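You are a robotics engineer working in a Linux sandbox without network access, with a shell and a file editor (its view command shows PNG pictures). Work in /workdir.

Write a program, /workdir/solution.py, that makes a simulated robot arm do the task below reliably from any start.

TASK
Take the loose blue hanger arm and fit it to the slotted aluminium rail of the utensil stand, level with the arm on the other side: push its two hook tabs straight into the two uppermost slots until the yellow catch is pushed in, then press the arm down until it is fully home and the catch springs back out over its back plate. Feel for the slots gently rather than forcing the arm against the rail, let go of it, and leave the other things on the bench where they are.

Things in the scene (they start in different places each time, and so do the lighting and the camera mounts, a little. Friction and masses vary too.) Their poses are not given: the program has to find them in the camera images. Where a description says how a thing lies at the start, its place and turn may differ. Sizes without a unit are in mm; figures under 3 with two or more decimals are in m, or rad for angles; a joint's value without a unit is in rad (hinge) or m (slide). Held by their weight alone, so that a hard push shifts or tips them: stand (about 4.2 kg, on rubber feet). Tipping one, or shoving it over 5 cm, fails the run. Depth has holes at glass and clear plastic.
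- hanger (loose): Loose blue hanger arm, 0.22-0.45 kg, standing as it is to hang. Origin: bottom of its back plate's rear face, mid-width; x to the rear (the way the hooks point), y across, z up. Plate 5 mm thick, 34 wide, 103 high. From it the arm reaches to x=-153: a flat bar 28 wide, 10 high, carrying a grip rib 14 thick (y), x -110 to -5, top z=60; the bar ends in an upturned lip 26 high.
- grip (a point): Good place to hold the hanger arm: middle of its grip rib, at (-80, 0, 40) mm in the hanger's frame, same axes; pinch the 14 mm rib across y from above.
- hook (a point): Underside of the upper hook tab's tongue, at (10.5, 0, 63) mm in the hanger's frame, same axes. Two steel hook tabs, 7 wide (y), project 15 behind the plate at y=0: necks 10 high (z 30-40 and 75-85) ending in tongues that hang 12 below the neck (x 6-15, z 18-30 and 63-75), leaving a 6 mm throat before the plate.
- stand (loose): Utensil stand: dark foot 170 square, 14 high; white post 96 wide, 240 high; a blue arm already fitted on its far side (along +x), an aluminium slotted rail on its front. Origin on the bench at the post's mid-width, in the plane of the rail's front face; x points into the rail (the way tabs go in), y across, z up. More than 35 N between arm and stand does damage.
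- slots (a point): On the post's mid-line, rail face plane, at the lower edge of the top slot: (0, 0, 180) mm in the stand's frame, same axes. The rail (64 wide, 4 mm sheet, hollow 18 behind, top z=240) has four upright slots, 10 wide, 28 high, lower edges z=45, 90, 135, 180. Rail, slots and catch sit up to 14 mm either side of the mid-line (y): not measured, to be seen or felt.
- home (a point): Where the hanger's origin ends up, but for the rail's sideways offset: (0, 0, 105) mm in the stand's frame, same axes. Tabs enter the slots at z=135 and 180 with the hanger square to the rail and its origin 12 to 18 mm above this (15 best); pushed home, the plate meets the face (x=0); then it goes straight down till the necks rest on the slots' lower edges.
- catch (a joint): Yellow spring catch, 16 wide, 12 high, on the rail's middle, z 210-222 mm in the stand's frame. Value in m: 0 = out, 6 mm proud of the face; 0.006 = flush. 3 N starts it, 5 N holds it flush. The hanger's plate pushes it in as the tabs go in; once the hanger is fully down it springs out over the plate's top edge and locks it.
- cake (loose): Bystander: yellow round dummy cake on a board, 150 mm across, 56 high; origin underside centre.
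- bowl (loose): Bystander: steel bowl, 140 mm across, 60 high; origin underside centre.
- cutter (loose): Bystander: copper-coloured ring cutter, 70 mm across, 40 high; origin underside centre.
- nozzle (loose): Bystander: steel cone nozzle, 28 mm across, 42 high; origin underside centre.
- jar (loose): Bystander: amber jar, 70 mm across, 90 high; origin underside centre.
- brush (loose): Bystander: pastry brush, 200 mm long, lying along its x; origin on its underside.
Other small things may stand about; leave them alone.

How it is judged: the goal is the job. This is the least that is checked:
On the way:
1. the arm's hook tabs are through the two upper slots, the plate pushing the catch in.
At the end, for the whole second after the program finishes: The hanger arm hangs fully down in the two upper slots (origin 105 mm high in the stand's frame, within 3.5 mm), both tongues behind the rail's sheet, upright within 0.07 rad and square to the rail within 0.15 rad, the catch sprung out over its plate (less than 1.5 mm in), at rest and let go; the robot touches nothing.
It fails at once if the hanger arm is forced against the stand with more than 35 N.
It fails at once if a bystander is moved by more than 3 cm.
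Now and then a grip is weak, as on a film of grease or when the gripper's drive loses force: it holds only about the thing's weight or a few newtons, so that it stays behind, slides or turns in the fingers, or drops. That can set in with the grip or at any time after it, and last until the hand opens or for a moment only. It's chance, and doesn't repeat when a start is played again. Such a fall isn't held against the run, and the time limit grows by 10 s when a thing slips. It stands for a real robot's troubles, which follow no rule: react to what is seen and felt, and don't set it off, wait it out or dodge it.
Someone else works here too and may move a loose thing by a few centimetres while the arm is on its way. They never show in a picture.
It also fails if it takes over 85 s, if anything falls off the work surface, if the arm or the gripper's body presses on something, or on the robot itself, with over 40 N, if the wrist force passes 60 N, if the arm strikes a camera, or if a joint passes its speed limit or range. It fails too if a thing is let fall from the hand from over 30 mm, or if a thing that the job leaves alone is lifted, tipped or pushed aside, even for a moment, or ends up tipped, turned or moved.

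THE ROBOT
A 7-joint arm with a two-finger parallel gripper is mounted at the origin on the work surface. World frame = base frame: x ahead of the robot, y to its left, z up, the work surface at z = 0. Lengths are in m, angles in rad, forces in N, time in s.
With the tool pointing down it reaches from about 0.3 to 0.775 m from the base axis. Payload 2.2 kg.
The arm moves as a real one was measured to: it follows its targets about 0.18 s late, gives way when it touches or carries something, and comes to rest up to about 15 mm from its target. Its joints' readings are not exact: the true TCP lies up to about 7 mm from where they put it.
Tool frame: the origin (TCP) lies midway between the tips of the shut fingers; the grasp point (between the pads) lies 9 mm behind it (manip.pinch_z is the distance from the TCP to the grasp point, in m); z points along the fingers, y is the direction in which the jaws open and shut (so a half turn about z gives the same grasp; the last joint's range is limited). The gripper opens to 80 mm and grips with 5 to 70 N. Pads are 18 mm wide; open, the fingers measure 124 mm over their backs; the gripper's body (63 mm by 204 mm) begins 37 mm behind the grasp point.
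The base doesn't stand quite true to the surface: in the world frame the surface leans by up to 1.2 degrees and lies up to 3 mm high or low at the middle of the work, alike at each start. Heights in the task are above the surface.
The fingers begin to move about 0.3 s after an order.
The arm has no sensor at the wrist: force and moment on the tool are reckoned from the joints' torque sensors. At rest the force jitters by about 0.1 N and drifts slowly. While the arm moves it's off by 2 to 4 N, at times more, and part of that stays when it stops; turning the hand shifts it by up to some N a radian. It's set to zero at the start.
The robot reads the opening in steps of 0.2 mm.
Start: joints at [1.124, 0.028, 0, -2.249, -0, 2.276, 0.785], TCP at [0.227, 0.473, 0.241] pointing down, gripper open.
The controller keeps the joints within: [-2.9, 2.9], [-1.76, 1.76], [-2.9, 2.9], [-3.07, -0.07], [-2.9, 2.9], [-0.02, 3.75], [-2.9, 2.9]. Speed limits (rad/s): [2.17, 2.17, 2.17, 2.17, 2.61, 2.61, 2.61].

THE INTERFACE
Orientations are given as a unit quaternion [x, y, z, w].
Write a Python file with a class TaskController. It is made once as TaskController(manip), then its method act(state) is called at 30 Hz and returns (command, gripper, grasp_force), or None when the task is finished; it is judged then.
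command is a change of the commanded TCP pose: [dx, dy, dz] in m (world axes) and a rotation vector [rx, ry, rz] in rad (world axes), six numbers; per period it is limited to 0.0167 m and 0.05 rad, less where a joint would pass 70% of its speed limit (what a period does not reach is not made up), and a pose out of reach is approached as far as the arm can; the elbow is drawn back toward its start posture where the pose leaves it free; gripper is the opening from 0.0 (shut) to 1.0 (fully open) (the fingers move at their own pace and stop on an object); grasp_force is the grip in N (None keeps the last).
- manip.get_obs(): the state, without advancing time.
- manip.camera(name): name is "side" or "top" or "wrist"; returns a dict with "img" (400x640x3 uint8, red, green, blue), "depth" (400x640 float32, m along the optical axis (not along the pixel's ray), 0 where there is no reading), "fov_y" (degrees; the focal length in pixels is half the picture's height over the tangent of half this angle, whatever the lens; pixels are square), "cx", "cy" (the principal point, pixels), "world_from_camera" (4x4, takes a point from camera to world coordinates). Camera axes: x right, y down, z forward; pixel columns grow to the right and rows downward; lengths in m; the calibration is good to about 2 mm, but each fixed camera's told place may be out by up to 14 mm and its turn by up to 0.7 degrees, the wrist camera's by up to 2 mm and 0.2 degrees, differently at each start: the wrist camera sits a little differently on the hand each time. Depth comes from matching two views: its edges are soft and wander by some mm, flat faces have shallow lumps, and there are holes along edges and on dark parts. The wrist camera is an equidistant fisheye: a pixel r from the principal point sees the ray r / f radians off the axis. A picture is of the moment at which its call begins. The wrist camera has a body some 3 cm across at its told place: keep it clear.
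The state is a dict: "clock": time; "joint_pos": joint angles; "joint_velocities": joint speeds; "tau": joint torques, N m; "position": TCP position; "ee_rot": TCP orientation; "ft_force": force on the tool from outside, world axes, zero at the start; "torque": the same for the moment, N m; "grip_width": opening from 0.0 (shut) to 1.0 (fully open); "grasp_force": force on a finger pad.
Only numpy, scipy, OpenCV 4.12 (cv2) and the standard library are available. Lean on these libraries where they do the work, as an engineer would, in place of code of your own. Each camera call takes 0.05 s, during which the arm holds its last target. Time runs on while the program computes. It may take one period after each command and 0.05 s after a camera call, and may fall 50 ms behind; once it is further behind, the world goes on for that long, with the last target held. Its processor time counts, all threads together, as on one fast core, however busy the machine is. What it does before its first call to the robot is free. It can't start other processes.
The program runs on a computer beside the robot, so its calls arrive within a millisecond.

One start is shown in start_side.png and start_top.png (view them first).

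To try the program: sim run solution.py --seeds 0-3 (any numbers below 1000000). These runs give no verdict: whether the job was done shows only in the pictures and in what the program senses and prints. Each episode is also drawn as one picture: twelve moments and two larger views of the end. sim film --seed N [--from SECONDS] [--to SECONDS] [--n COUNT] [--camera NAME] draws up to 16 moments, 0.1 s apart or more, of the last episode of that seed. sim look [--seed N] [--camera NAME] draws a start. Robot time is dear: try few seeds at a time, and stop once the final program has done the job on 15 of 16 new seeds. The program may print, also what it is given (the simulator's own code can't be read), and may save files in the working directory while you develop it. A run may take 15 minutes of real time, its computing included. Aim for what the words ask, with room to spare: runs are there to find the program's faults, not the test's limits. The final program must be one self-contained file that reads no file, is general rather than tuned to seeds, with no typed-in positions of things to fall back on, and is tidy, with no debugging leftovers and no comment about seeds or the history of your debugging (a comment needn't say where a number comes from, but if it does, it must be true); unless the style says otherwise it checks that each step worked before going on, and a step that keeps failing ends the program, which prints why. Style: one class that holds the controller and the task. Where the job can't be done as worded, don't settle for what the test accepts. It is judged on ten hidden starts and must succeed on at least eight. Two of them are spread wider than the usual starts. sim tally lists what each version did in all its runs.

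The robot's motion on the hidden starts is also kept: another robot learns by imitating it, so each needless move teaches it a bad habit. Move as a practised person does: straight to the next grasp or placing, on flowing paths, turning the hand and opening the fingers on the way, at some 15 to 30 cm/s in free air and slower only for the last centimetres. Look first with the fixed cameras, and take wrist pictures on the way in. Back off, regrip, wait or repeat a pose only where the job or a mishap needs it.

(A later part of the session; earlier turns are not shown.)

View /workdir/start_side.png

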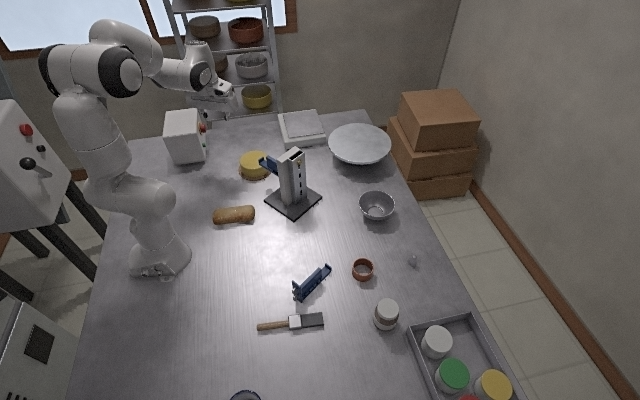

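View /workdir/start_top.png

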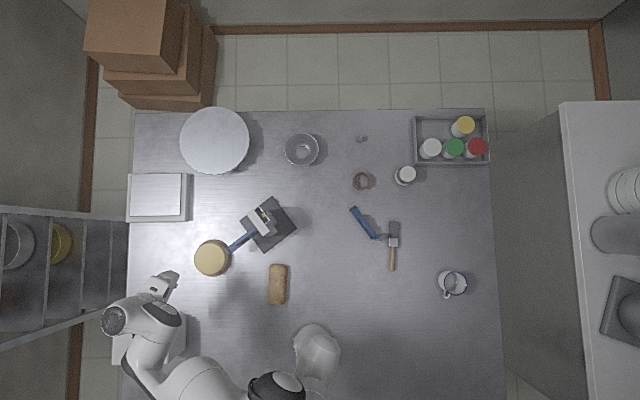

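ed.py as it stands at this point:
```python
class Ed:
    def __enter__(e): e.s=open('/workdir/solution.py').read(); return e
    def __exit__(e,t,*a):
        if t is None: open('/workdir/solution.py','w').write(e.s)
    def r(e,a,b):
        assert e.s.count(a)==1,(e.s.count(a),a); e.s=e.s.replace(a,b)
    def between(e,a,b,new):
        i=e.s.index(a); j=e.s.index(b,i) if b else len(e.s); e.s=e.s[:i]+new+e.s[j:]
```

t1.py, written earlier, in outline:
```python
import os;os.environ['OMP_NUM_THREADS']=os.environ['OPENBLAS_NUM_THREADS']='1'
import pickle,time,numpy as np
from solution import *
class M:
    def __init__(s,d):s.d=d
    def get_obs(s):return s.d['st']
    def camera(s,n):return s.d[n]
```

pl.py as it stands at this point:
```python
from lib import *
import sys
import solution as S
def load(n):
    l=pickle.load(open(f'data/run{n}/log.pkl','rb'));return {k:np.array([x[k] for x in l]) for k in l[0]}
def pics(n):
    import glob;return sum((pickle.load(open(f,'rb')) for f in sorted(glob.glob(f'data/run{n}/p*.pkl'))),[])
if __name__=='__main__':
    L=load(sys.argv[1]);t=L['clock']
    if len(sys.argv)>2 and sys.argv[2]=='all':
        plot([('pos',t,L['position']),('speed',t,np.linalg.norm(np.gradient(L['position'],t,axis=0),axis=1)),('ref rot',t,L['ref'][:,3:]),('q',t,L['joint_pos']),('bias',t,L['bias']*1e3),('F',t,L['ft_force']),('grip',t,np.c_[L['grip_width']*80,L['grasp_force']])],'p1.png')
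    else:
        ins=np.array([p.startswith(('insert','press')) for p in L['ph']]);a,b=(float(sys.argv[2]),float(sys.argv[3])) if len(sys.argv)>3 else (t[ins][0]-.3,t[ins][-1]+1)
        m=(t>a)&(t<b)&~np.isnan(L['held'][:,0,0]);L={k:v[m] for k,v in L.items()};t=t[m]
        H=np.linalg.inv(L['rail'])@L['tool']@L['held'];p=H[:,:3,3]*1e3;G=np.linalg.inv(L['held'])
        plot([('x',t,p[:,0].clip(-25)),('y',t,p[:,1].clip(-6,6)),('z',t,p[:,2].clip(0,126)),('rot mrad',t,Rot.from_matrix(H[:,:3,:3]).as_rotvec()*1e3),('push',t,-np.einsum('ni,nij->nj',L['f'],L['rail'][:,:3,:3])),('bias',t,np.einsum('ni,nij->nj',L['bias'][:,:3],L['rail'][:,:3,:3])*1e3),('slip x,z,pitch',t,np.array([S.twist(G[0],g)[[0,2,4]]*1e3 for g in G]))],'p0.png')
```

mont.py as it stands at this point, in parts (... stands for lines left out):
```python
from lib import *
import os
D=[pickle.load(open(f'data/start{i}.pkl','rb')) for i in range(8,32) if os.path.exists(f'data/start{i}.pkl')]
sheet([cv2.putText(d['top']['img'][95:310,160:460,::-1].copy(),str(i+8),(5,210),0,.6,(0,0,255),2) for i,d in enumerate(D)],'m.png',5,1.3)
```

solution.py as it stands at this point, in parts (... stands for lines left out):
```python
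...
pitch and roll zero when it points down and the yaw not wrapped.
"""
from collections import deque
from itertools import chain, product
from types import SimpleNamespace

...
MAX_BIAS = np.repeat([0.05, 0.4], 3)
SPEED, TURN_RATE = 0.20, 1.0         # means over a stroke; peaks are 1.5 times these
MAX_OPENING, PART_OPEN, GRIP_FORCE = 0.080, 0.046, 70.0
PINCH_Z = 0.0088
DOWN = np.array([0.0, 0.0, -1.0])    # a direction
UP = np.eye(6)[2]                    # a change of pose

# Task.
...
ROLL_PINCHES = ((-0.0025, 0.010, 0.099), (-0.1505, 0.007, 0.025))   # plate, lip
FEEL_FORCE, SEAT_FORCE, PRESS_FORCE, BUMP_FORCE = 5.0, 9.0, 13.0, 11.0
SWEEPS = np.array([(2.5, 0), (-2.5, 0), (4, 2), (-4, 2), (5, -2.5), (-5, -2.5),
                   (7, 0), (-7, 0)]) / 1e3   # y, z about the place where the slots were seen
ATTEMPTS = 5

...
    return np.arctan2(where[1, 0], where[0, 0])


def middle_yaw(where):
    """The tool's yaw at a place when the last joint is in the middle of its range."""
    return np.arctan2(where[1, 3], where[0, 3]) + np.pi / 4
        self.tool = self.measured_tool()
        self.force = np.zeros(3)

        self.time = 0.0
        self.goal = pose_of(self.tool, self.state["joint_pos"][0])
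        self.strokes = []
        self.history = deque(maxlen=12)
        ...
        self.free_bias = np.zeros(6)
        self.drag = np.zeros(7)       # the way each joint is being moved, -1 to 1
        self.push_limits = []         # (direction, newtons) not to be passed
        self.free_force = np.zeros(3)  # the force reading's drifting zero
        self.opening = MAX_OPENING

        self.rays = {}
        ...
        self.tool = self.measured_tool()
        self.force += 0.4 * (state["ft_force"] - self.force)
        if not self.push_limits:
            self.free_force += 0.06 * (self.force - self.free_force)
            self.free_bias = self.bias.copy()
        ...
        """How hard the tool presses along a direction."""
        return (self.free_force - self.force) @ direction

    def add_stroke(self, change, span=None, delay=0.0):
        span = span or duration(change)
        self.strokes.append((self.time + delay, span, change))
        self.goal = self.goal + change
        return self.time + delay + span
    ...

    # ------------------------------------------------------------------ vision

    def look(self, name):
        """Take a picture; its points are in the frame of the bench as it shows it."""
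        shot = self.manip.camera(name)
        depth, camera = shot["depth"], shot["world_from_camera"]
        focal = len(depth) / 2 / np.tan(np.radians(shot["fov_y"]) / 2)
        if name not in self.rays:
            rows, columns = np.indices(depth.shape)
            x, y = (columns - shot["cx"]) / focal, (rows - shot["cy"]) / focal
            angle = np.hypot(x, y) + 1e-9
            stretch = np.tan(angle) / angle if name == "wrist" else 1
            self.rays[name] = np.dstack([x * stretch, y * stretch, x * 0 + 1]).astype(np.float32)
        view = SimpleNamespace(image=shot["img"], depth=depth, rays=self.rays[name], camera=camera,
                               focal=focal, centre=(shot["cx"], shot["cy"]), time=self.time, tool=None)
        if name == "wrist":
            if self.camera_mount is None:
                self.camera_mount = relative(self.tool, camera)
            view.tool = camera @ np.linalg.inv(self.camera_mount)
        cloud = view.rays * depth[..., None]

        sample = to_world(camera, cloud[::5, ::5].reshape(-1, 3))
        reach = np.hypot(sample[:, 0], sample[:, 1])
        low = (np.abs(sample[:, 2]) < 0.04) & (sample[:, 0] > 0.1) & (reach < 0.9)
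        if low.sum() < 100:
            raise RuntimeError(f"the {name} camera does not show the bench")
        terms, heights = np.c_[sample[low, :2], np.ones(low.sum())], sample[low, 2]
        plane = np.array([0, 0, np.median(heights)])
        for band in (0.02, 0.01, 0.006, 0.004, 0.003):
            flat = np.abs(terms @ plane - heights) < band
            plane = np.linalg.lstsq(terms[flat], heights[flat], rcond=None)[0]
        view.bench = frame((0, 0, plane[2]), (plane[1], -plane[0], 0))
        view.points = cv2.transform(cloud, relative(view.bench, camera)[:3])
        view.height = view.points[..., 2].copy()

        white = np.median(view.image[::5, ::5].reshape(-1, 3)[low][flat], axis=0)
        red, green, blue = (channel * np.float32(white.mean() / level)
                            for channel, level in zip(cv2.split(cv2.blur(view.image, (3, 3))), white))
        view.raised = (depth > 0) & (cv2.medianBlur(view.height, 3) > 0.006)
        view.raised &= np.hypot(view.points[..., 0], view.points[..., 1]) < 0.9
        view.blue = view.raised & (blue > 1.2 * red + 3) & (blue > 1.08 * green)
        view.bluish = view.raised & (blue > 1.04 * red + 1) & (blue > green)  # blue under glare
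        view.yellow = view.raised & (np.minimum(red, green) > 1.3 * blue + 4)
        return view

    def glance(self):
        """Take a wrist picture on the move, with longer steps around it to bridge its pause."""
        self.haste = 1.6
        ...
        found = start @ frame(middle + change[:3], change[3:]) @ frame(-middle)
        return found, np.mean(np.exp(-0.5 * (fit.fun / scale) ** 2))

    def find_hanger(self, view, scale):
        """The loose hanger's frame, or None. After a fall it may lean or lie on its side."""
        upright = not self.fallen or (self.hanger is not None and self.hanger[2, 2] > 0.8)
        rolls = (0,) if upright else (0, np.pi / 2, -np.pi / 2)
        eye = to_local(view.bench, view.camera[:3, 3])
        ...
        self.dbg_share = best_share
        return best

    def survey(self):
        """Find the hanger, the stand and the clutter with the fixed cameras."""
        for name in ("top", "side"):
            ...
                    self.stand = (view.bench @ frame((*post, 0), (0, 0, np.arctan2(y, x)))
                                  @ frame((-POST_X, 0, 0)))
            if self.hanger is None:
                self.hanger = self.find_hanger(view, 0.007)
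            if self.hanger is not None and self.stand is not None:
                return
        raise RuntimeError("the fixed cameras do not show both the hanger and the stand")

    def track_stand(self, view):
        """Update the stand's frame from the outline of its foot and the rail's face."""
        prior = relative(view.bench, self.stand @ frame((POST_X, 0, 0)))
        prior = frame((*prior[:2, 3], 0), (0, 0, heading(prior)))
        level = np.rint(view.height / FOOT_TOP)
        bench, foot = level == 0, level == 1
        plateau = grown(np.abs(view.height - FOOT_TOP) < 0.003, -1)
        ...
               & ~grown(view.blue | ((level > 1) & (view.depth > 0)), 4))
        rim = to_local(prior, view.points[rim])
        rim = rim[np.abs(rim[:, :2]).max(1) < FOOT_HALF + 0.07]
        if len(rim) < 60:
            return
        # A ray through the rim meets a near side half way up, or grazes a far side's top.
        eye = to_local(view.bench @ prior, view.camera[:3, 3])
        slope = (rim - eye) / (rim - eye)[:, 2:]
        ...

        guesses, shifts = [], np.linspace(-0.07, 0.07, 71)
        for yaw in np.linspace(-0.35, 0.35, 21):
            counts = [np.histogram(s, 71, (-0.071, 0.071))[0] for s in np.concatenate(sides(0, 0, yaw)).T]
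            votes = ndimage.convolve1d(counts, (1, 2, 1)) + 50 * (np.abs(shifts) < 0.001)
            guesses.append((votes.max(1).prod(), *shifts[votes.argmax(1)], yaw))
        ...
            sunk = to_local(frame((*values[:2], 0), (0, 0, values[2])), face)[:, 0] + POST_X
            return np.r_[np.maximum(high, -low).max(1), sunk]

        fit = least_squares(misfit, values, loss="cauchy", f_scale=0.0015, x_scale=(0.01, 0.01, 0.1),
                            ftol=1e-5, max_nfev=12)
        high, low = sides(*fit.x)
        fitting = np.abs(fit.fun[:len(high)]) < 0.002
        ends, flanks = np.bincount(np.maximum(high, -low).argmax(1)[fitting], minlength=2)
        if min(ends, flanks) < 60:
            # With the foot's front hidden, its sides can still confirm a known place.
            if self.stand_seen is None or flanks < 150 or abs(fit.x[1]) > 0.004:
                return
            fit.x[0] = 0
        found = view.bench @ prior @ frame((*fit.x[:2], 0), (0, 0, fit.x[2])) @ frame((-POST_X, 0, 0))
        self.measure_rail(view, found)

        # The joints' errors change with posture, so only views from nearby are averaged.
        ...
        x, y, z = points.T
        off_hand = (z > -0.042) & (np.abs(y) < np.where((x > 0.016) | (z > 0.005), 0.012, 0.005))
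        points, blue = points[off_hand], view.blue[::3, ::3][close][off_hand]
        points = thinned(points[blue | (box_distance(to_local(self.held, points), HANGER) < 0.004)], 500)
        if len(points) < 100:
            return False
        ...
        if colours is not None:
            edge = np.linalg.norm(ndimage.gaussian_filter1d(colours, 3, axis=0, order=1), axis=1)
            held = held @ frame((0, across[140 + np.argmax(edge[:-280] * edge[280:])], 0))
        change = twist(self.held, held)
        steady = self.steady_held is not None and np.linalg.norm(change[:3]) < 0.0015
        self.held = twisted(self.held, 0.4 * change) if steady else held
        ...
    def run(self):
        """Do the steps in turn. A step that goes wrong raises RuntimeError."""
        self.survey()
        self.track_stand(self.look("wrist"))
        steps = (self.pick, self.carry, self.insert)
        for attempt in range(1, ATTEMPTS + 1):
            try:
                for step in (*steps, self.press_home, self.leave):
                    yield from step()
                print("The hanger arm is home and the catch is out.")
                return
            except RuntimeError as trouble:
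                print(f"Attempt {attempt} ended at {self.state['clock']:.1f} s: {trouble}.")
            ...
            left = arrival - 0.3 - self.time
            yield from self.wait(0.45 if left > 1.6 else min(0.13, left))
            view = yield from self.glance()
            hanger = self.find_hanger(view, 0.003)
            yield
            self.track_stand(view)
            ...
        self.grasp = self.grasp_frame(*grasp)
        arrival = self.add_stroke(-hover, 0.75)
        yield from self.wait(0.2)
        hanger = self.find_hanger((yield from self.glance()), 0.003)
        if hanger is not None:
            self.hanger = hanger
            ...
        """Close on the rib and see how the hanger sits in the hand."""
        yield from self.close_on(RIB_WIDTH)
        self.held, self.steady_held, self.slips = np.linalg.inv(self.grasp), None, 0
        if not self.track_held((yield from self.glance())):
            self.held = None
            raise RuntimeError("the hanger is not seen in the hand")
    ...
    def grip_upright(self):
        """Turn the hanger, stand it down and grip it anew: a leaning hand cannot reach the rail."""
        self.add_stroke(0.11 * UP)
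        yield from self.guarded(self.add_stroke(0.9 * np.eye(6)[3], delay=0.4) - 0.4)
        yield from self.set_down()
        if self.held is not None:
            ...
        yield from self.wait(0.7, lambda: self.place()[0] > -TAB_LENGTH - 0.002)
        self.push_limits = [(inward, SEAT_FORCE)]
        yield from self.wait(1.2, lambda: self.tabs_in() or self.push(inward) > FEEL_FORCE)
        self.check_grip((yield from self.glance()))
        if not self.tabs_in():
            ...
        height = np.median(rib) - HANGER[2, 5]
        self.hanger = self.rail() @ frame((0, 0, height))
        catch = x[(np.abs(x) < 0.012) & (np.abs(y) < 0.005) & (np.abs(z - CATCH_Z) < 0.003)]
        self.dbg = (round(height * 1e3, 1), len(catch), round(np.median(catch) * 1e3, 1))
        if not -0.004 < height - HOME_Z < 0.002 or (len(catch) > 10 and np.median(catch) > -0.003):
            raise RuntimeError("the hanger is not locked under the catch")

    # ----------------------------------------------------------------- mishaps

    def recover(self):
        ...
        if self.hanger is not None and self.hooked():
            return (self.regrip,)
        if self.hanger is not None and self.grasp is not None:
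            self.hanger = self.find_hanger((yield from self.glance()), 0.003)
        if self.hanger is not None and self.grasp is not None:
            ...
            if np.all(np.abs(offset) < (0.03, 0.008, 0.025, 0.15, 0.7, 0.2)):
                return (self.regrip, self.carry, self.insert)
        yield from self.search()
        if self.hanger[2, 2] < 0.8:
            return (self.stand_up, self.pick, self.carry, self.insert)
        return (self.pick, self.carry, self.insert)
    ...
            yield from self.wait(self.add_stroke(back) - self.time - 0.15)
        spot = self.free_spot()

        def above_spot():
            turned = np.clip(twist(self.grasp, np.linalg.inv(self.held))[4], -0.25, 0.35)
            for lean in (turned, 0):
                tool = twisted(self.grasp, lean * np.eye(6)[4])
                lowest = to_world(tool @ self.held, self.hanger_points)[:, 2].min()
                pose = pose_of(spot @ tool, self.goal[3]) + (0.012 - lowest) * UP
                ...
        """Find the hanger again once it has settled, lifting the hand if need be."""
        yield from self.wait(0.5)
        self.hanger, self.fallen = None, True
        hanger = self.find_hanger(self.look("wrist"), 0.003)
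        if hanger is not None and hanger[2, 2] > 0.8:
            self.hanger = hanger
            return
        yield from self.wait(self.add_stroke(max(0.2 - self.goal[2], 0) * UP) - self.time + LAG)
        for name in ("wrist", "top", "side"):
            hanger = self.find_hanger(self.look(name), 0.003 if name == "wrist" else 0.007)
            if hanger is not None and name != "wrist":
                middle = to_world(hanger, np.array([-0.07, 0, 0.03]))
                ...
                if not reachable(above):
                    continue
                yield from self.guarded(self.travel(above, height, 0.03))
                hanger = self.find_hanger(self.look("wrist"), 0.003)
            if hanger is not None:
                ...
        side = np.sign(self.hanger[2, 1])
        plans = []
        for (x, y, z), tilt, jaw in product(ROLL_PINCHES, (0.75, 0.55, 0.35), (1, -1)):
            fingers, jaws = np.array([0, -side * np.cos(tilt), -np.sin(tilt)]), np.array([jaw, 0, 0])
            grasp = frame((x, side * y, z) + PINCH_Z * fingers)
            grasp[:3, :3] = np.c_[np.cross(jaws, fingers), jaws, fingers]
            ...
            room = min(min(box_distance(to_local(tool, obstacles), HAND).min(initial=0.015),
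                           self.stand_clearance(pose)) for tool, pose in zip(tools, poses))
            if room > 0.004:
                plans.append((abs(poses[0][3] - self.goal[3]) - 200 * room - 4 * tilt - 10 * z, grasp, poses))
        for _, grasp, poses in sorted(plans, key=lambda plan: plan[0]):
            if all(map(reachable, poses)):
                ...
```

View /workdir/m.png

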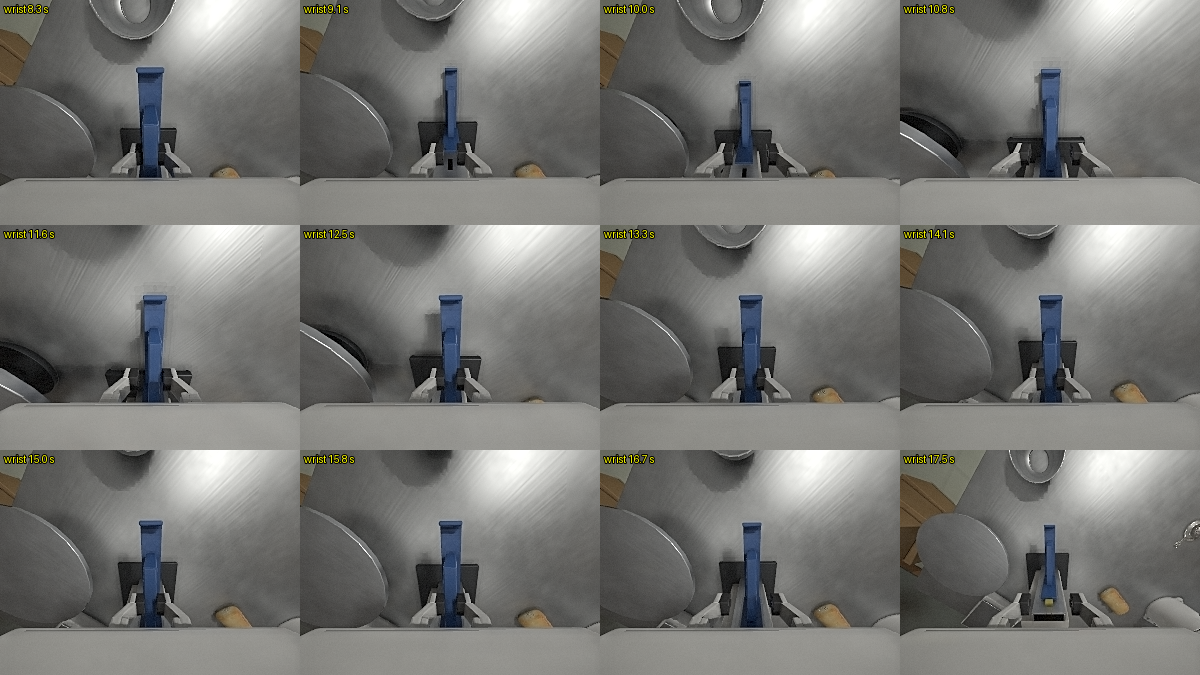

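```bash
cd /workdir; cp solution.py sol_bak.py; python3 - <<'E'
from ed import Ed
with Ed() as e:
    e.between("    def look(self","    def glance",'''    def look(self, name):
        """Take a picture; its points are in the frame of the bench as it shows it."""
        shot = self.manip.camera(name)
        image, depth, camera = shot["img"], shot["depth"], shot["world_from_camera"]
        focal = len(depth) / 2 / np.tan(np.radians(shot["fov_y"]) / 2)
        view = SimpleNamespace(image=image, depth=depth, camera=camera, focal=focal,
                               centre=(shot["cx"], shot["cy"]), time=self.time, tool=None)
        if name not in self.rays:
            rows, columns = np.indices(depth.shape)
            x, y = (columns - shot["cx"]) / focal, (rows - shot["cy"]) / focal
            if name == "wrist":
                angle = np.hypot(x, y) + 1e-9
                x, y = np.tan(angle) / angle * (x, y)
                self.camera_mount = relative(self.tool, camera)
            self.rays[name] = np.dstack([x, y, np.ones_like(x)]).astype(np.float32)
        if name == "wrist":
            view.tool = camera @ np.linalg.inv(self.camera_mount)
        cloud = self.rays[name] * depth[..., None]

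        sample = to_world(camera, cloud[::5, ::5].reshape(-1, 3))
        reach = np.hypot(sample[:, 0], sample[:, 1])
        low = (np.abs(sample[:, 2]) < 0.04) & (sample[:, 0] > 0.1) & (reach < WORK_RADIUS)
        if low.sum() < 100:
            raise RuntimeError(f"the {name} camera does not show the bench")
        terms, heights = np.c_[sample[low, :2], np.ones(low.sum())], sample[low, 2]
        plane = np.array([0, 0, np.median(heights)])
        for band in (0.02, 0.01, 0.006, 0.004, 0.003):
            flat = np.abs(terms @ plane - heights) < band
            plane = np.linalg.lstsq(terms[flat], heights[flat], rcond=None)[0]
        view.bench = frame((0, 0, plane[2]), (plane[1], -plane[0], 0))
        view.points = cv2.transform(cloud, relative(view.bench, camera)[:3])
        x, y, view.height = cv2.split(view.points)
        view.raised = ((depth > 0) & (cv2.medianBlur(view.height, 3) > 0.006)
                       & (np.hypot(x, y) < WORK_RADIUS))

        grey = np.median(image[::5, ::5].reshape(-1, 3)[low][flat], axis=0)
        red, green, blue = (channel * np.float32(grey.mean() / level)
                            for channel, level in zip(cv2.split(cv2.blur(image, (3, 3))), grey))
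        view.blue = view.raised & (blue > 1.2 * red + 3) & (blue > 1.08 * green)
        view.bluish = view.raised & (blue > 1.04 * red + 1) & (blue > green)  # blue under glare
        return view

''')
    e.between("    def find_hanger(","    def survey",'''    def hanger_fits(self, view, points, scale):
        """The ways in which a resting hanger matches a blob's points, each with its share."""
        centre = points[:, :2].mean(0)
        axes = np.linalg.svd(points[:, :2] - centre, full_matrices=False)[2]
        length, width = np.ptp(np.percentile(points[:, :2] @ axes.T, (3, 97), axis=0), axis=0)
        if not 0.06 < length < 0.19 or width > 0.75 * length or np.median(points[:, 2]) > 0.075:
            return
        eye = to_local(view.bench, view.camera[:3, 3])
        upright = not self.fallen or is_upright(self.hanger)
        for roll, flip in product((0,) if upright else (0, np.pi / 2, -np.pi / 2), (0, np.pi)):
            yaw = np.arctan2(axes[0, 1], axes[0, 0]) + flip
            start = (frame((*centre, 0.016 if roll else 0.03), (0, 0, yaw))
                     @ frame(rotvec=(roll, 0, 0)))
            tip = np.percentile(to_local(start, points)[:, 0], 1)
            start = start @ frame((tip - HANGER[1, 0], 0, -0.03))
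            sliding = (0, 2, 4) if roll else (0, 1, 5)
            found, share = self.fit_hanger(points, eye, start, sliding, scale)
            if self.fallen and view.tool is not None and 0.3 < share < 0.85:
                leaning, better = self.fit_hanger(points, eye, found, range(6), scale)
                if better > share + 0.06:
                    found, share = leaning, better
            if cKDTree(points).query(to_world(found, HANGER_MARKS))[0].max() < 0.008 + scale:
                yield view.bench @ found, share

    def find_hanger(self, view, scale):
        """The loose hanger's frame, or None. After a fall it may lean or lie on its side."""
        low = view.bluish & (view.height < 0.11)
        if self.stand is not None:   # the stand's foot can look bluish too
            local = to_local(relative(view.bench, self.stand), view.points[low])
            foot = (box_distance(local, STAND[:1]) < 0.02) & (view.height[low] < FOOT_TOP + 0.005)
            low[low] = view.blue[low] | ~foot
        best, best_share = None, 0.5
        for blob in blobs(low, 1) + blobs(low & view.blue, 2):
            points = thinned(view.points[blob], 250).astype(float)
            for found, share in self.hanger_fits(view, points, scale):
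                if self.hanger is not None and np.linalg.norm(twist(self.hanger, found)[3:]) > 1:
                    share -= 0.2
                if share > best_share:
                    best, best_share = found, share
            if best_share > 0.8:
                break
        return best

''')
    e.r("from itertools import chain, product","from itertools import product")
    e.r("def middle_yaw(","def is_upright(where):\n    return where is not None and where[2, 2] > 0.8\n\n\ndef middle_yaw(")
    e.r("if self.hanger[2, 2] < 0.8:","if not is_upright(self.hanger):");e.r("if hanger is not None and hanger[2, 2] > 0.8:","if is_upright(hanger):")
    e.r("PINCH_Z = 0.0088\n","PINCH_Z, WORK_RADIUS = 0.0088, 0.9\nFINE, ROUGH = 0.003, 0.007           # depth tolerance of the wrist and the fixed cameras\n")
    e.s=e.s.replace('find_hanger(view, 0.003)','find_hanger(view)').replace('find_hanger(view, 0.007)','find_hanger(view)').replace('self.glance()), 0.003)','self.glance()))').replace('self.look("wrist"), 0.003)','self.look("wrist"))').replace(', 0.003 if name == "wrist" else 0.007)',')')
    e.r("def find_hanger(self, view, scale)","def find_hanger(self, view)");e.r("def hanger_fits(self, view, points, scale)","def hanger_fits(self, view, points)");e.r("self.hanger_fits(view, points, scale)","self.hanger_fits(view, points)")
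    e.r("        upright = not self.fallen or","        scale = ROUGH if view.tool is None else FINE\n        upright = not self.fallen or")
    e.between("    def track_stand(","        level = np.rint",'''    def fit_foot(self, view, prior):
        """Shift and turn (x, y, yaw) of the foot from a frame at its middle, or None.

        They are fitted to the foot's outline and to the rail's face.
        """
''')
    e.r("        if len(rim) < 60:\n            return\n","        if len(rim) < 60:\n            return None\n")
    e.r("            counts = [np.histogram(s, 71, (-0.071, 0.071))[0] for s in np.concatenate(sides(0, 0, yaw)).T]","            counts = [np.histogram(shift, 71, (-0.071, 0.071))[0]\n                      for shift in np.concatenate(sides(0, 0, yaw)).T]")
    e.r('''f_scale=0.0015, x_scale=(0.01, 0.01, 0.1),
                            ftol=1e-5''','''f_scale=0.0015,
                            x_scale=(0.01, 0.01, 0.1), ftol=1e-5''')
    e.between("        if min(ends, flanks) < 60:","        self.measure_rail(view, found)",'''        if min(ends, flanks) >= 60:
            return fit.x
        # With the foot's front hidden, its sides can still confirm a known place.
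        if self.stand_seen is not None and flanks >= 150 and abs(fit.x[1]) < 0.004:
            return fit.x * (0, 1, 1)
        return None

    def track_stand(self, view):
        """Update the stand's frame and the rail's offset from a wrist picture."""
        prior = relative(view.bench, self.stand @ frame((POST_X, 0, 0)))
        prior = frame((*prior[:2, 3], 0), (0, 0, heading(prior)))
        fit = self.fit_foot(view, prior)
        if fit is None:
            return
        found = view.bench @ prior @ frame((*fit[:2], 0), (0, 0, fit[2])) @ frame((-POST_X, 0, 0))
''')
    e.between("        points = thinned(points[blue |","        change = twist(self.held, held)",'''        expected = box_distance(to_local(self.held, points), HANGER) < 0.004
        points = thinned(points[blue | expected], 500)
        if len(points) < 100:
            return False
        for swing in (0, 0.4, -0.4, 0.8, -0.8):
            start = frame((0, 0, -PINCH_Z), (0, swing, 0)) @ frame((0, 0, PINCH_Z)) @ self.held
            held, share = self.fit_hanger(points, self.camera_mount[:3, 3], start,
                                          (0, 2, 4), FINE / 2)
            if share > 0.7:
                break
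        else:
            return False
        # The two edges of the bar's free end, 280 samples apart, give the sideways place.
        along, across = np.linspace(-0.14, -0.12, 30), np.linspace(-0.018, 0.018, 361)
        colours = self.cross_section(view, view.tool @ held, along, across, HANGER[1, 5])
        if colours is not None:
            edge = np.linalg.norm(ndimage.gaussian_filter1d(colours, 3, axis=0, order=1), axis=1)
            held = held @ frame((0, across[140 + np.argmax(edge[:-280] * edge[280:])], 0))
''')
    e.between("        self.dbg = (round","    # ----------------------------------------------------------------- mishaps",'''        proud = -np.median(catch) if len(catch) > 10 else None
        if not -0.004 < height - HOME_Z < 0.002 or (proud is not None and proud < 0.004):
            raise RuntimeError("the hanger is not locked under the catch")
        print(f"The hanger is home, {1e3 * height:.1f} mm high; the catch is",
              "hidden." if proud is None else f"{1e3 * proud:.1f} mm out.")

''')
    e.r('                print("The hanger arm is home and the catch is out.")\n','')
    e.r("            fingers, jaws = np.array([0, -side * np.cos(tilt), -np.sin(tilt)]), np.array([jaw, 0, 0])","            fingers, jaws = np.array([0, -side * np.cos(tilt), -np.sin(tilt)]), (jaw, 0, 0)")
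    e.r("                plans.append((abs(poses[0][3] - self.goal[3]) - 200 * room - 4 * tilt - 10 * z, grasp, poses))","                cost = abs(poses[0][3] - self.goal[3]) - 200 * room - 4 * tilt - 10 * z\n                plans.append((cost, grasp, poses))")
    e.r("UP = np.eye(6)[2]                    # a change of pose","UP, YAW, PITCH = np.eye(6)[2:5]      # changes of pose")
    e.r("0.9 * np.eye(6)[3]","0.9 * YAW");e.r("lean * np.eye(6)[4]","lean * PITCH")
    e.between("        self.time = 0.0\n","        self.opening = MAX_OPENING",'''        self.time = 0.0               # the plan's clock; it slows where the arm cannot keep up
        self.haste = 1.0              # its rate in the coming period
        self.goal = pose_of(self.tool, self.state["joint_pos"][0])
        self.strokes = []
        self.history = deque(maxlen=12)
        self.commanded = self.tool
        self.bias = np.zeros(6)       # the servo's integral term
        self.free_bias = np.zeros(6)  # the same, just before contact
        self.drag = np.zeros(7)       # the way each joint is being moved, -1 to 1
        self.push_limits = []         # (direction, newtons) not to be passed
        self.force_zero = np.zeros(3)  # follows the force reading's drift while in free air
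''')
    e.s=e.s.replace("free_force","force_zero")
    e.r("    def add_stroke(self, change, span=None, delay=0.0):\n",'    def add_stroke(self, change, span=None, delay=0.0):\n        """Blend in a change of pose; returns when it will end."""\n')
    e.r("# y, z about the place where the slots were seen","# y, z about where the slots are expected")
    e.r("        def above_spot():\n",'        def above_spot():\n            """The pose that levels the hanger, as far as may be, just above the spot."""\n')
E
awk 'length>100{print NR": "$0}' solution.py; grep -n 'dbg\|seed' solution.py
cat > t7.py <<'E'
from t1 import *
from pl import load,pics
for i in range(32):
    c=TaskController(M(pickle.load(open(f'data/start{i}.pkl','rb'))));c.survey();print(f(c.hanger)[3].round(),end=' ')
print();g=np.random.default_rng(1);R=[0,0,0];S=[]
for n in(3,8,13,20,22,27):
    L=load(n);P=pics(n);m=M(dict(st={k:v[0] for k,v in L.items()},top=P[0],side=P[1]));c=TaskController(m);c.survey()
    for p in P:
        if p['name']!='wrist':continue
        m.d['wrist']=p;v=c.look('wrist');c.track_stand(v)
        if c.stand_seen is v and p['tag'][1] in('carry','insert'):
            T=c.stand
            for k in range(3):
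                a=g.uniform(0,7);c.stand=B=T@frame((.04*np.cos(a),.04*np.sin(a),0),(0,0,g.uniform(-.15,.15)));c.track_stand(v)
                R[1 if c.stand is B else 0 if np.linalg.norm(twist(T,c.stand)[:3])<.003 else 2]+=1
            c.stand=T
        if p['tag'][1]=='insert' and len(S)<6:
            h=L['held'][np.searchsorted(L['clock'],p['tag'][0])];r=[]
            for a in(.2,.5,.9,-.5):
                c.held=frame((.003,0,.005),(0,a,0))@h;c.steady_held=None;r.append(c.track_held(v) and np.linalg.norm(twist(h,c.held)[:3])<.002)
            S.append(all(r))
print('stand 40 mm off: found/ignored/wrong',R,'big swing',S)
E
python3 t7.py
cat > x.py <<'E'
_D=TaskController
class TaskController(_D):
    once=True
    def choose_grasp(s,present=None,*a): return super().choose_grasp(present or (*GRASP_PLACES[0],.5),*a)
    def rail(s): return super().rail()@frame((0,0 if s.ph.startswith('leave') or not s.once else .004,0))
    def leave(s):
        yield from super().leave()
        if s.once: s.once=False;raise RuntimeError('TEST')
E
./dev.sh 4 x.py
```

```text
54.0 9.0 156.0 -166.0 -124.0 -160.0 -19.0 -55.0 37.0 -165.0 -18.0 -115.0 73.0 -137.0 -175.0 -102.0 -68.0 147.0 -174.0 -141.0 28.0 -139.0 -117.0 -7.0 136.0 150.0 -46.0 44.0 -77.0 147.0 -97.0 98.0 
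stand 40 mm off: found/ignored/wrong [222, 11, 1] big swing [True, True, True, True, True, True]
seed 4: stopped at 0.15 s: the program stopped with an error, or used up its computing time (0.15 s, 0.05 s of it while the program computed)
  peaks : {'wrist_N': 0.04, 'joint_speed': 0.0}
  printed:
    Traceback (most recent call last):
      File "/workdir/dev.py", line 1124, in act
        s.log.append(dict(st,ph=s.ph,ref=s.planned(),bias=s.bias,f=s.force-s.free_force,cmd=s.commanded,tool=s.tool,rail=s.rail() if s.stand is not None else np.eye(4),held=s.held if s.held is not None else np.full((4,4),np.nan)))
                                                                           ^^^^^^^^^^^^
    AttributeError: 'TaskController' object has no attribute 'free_force'
1 run
```

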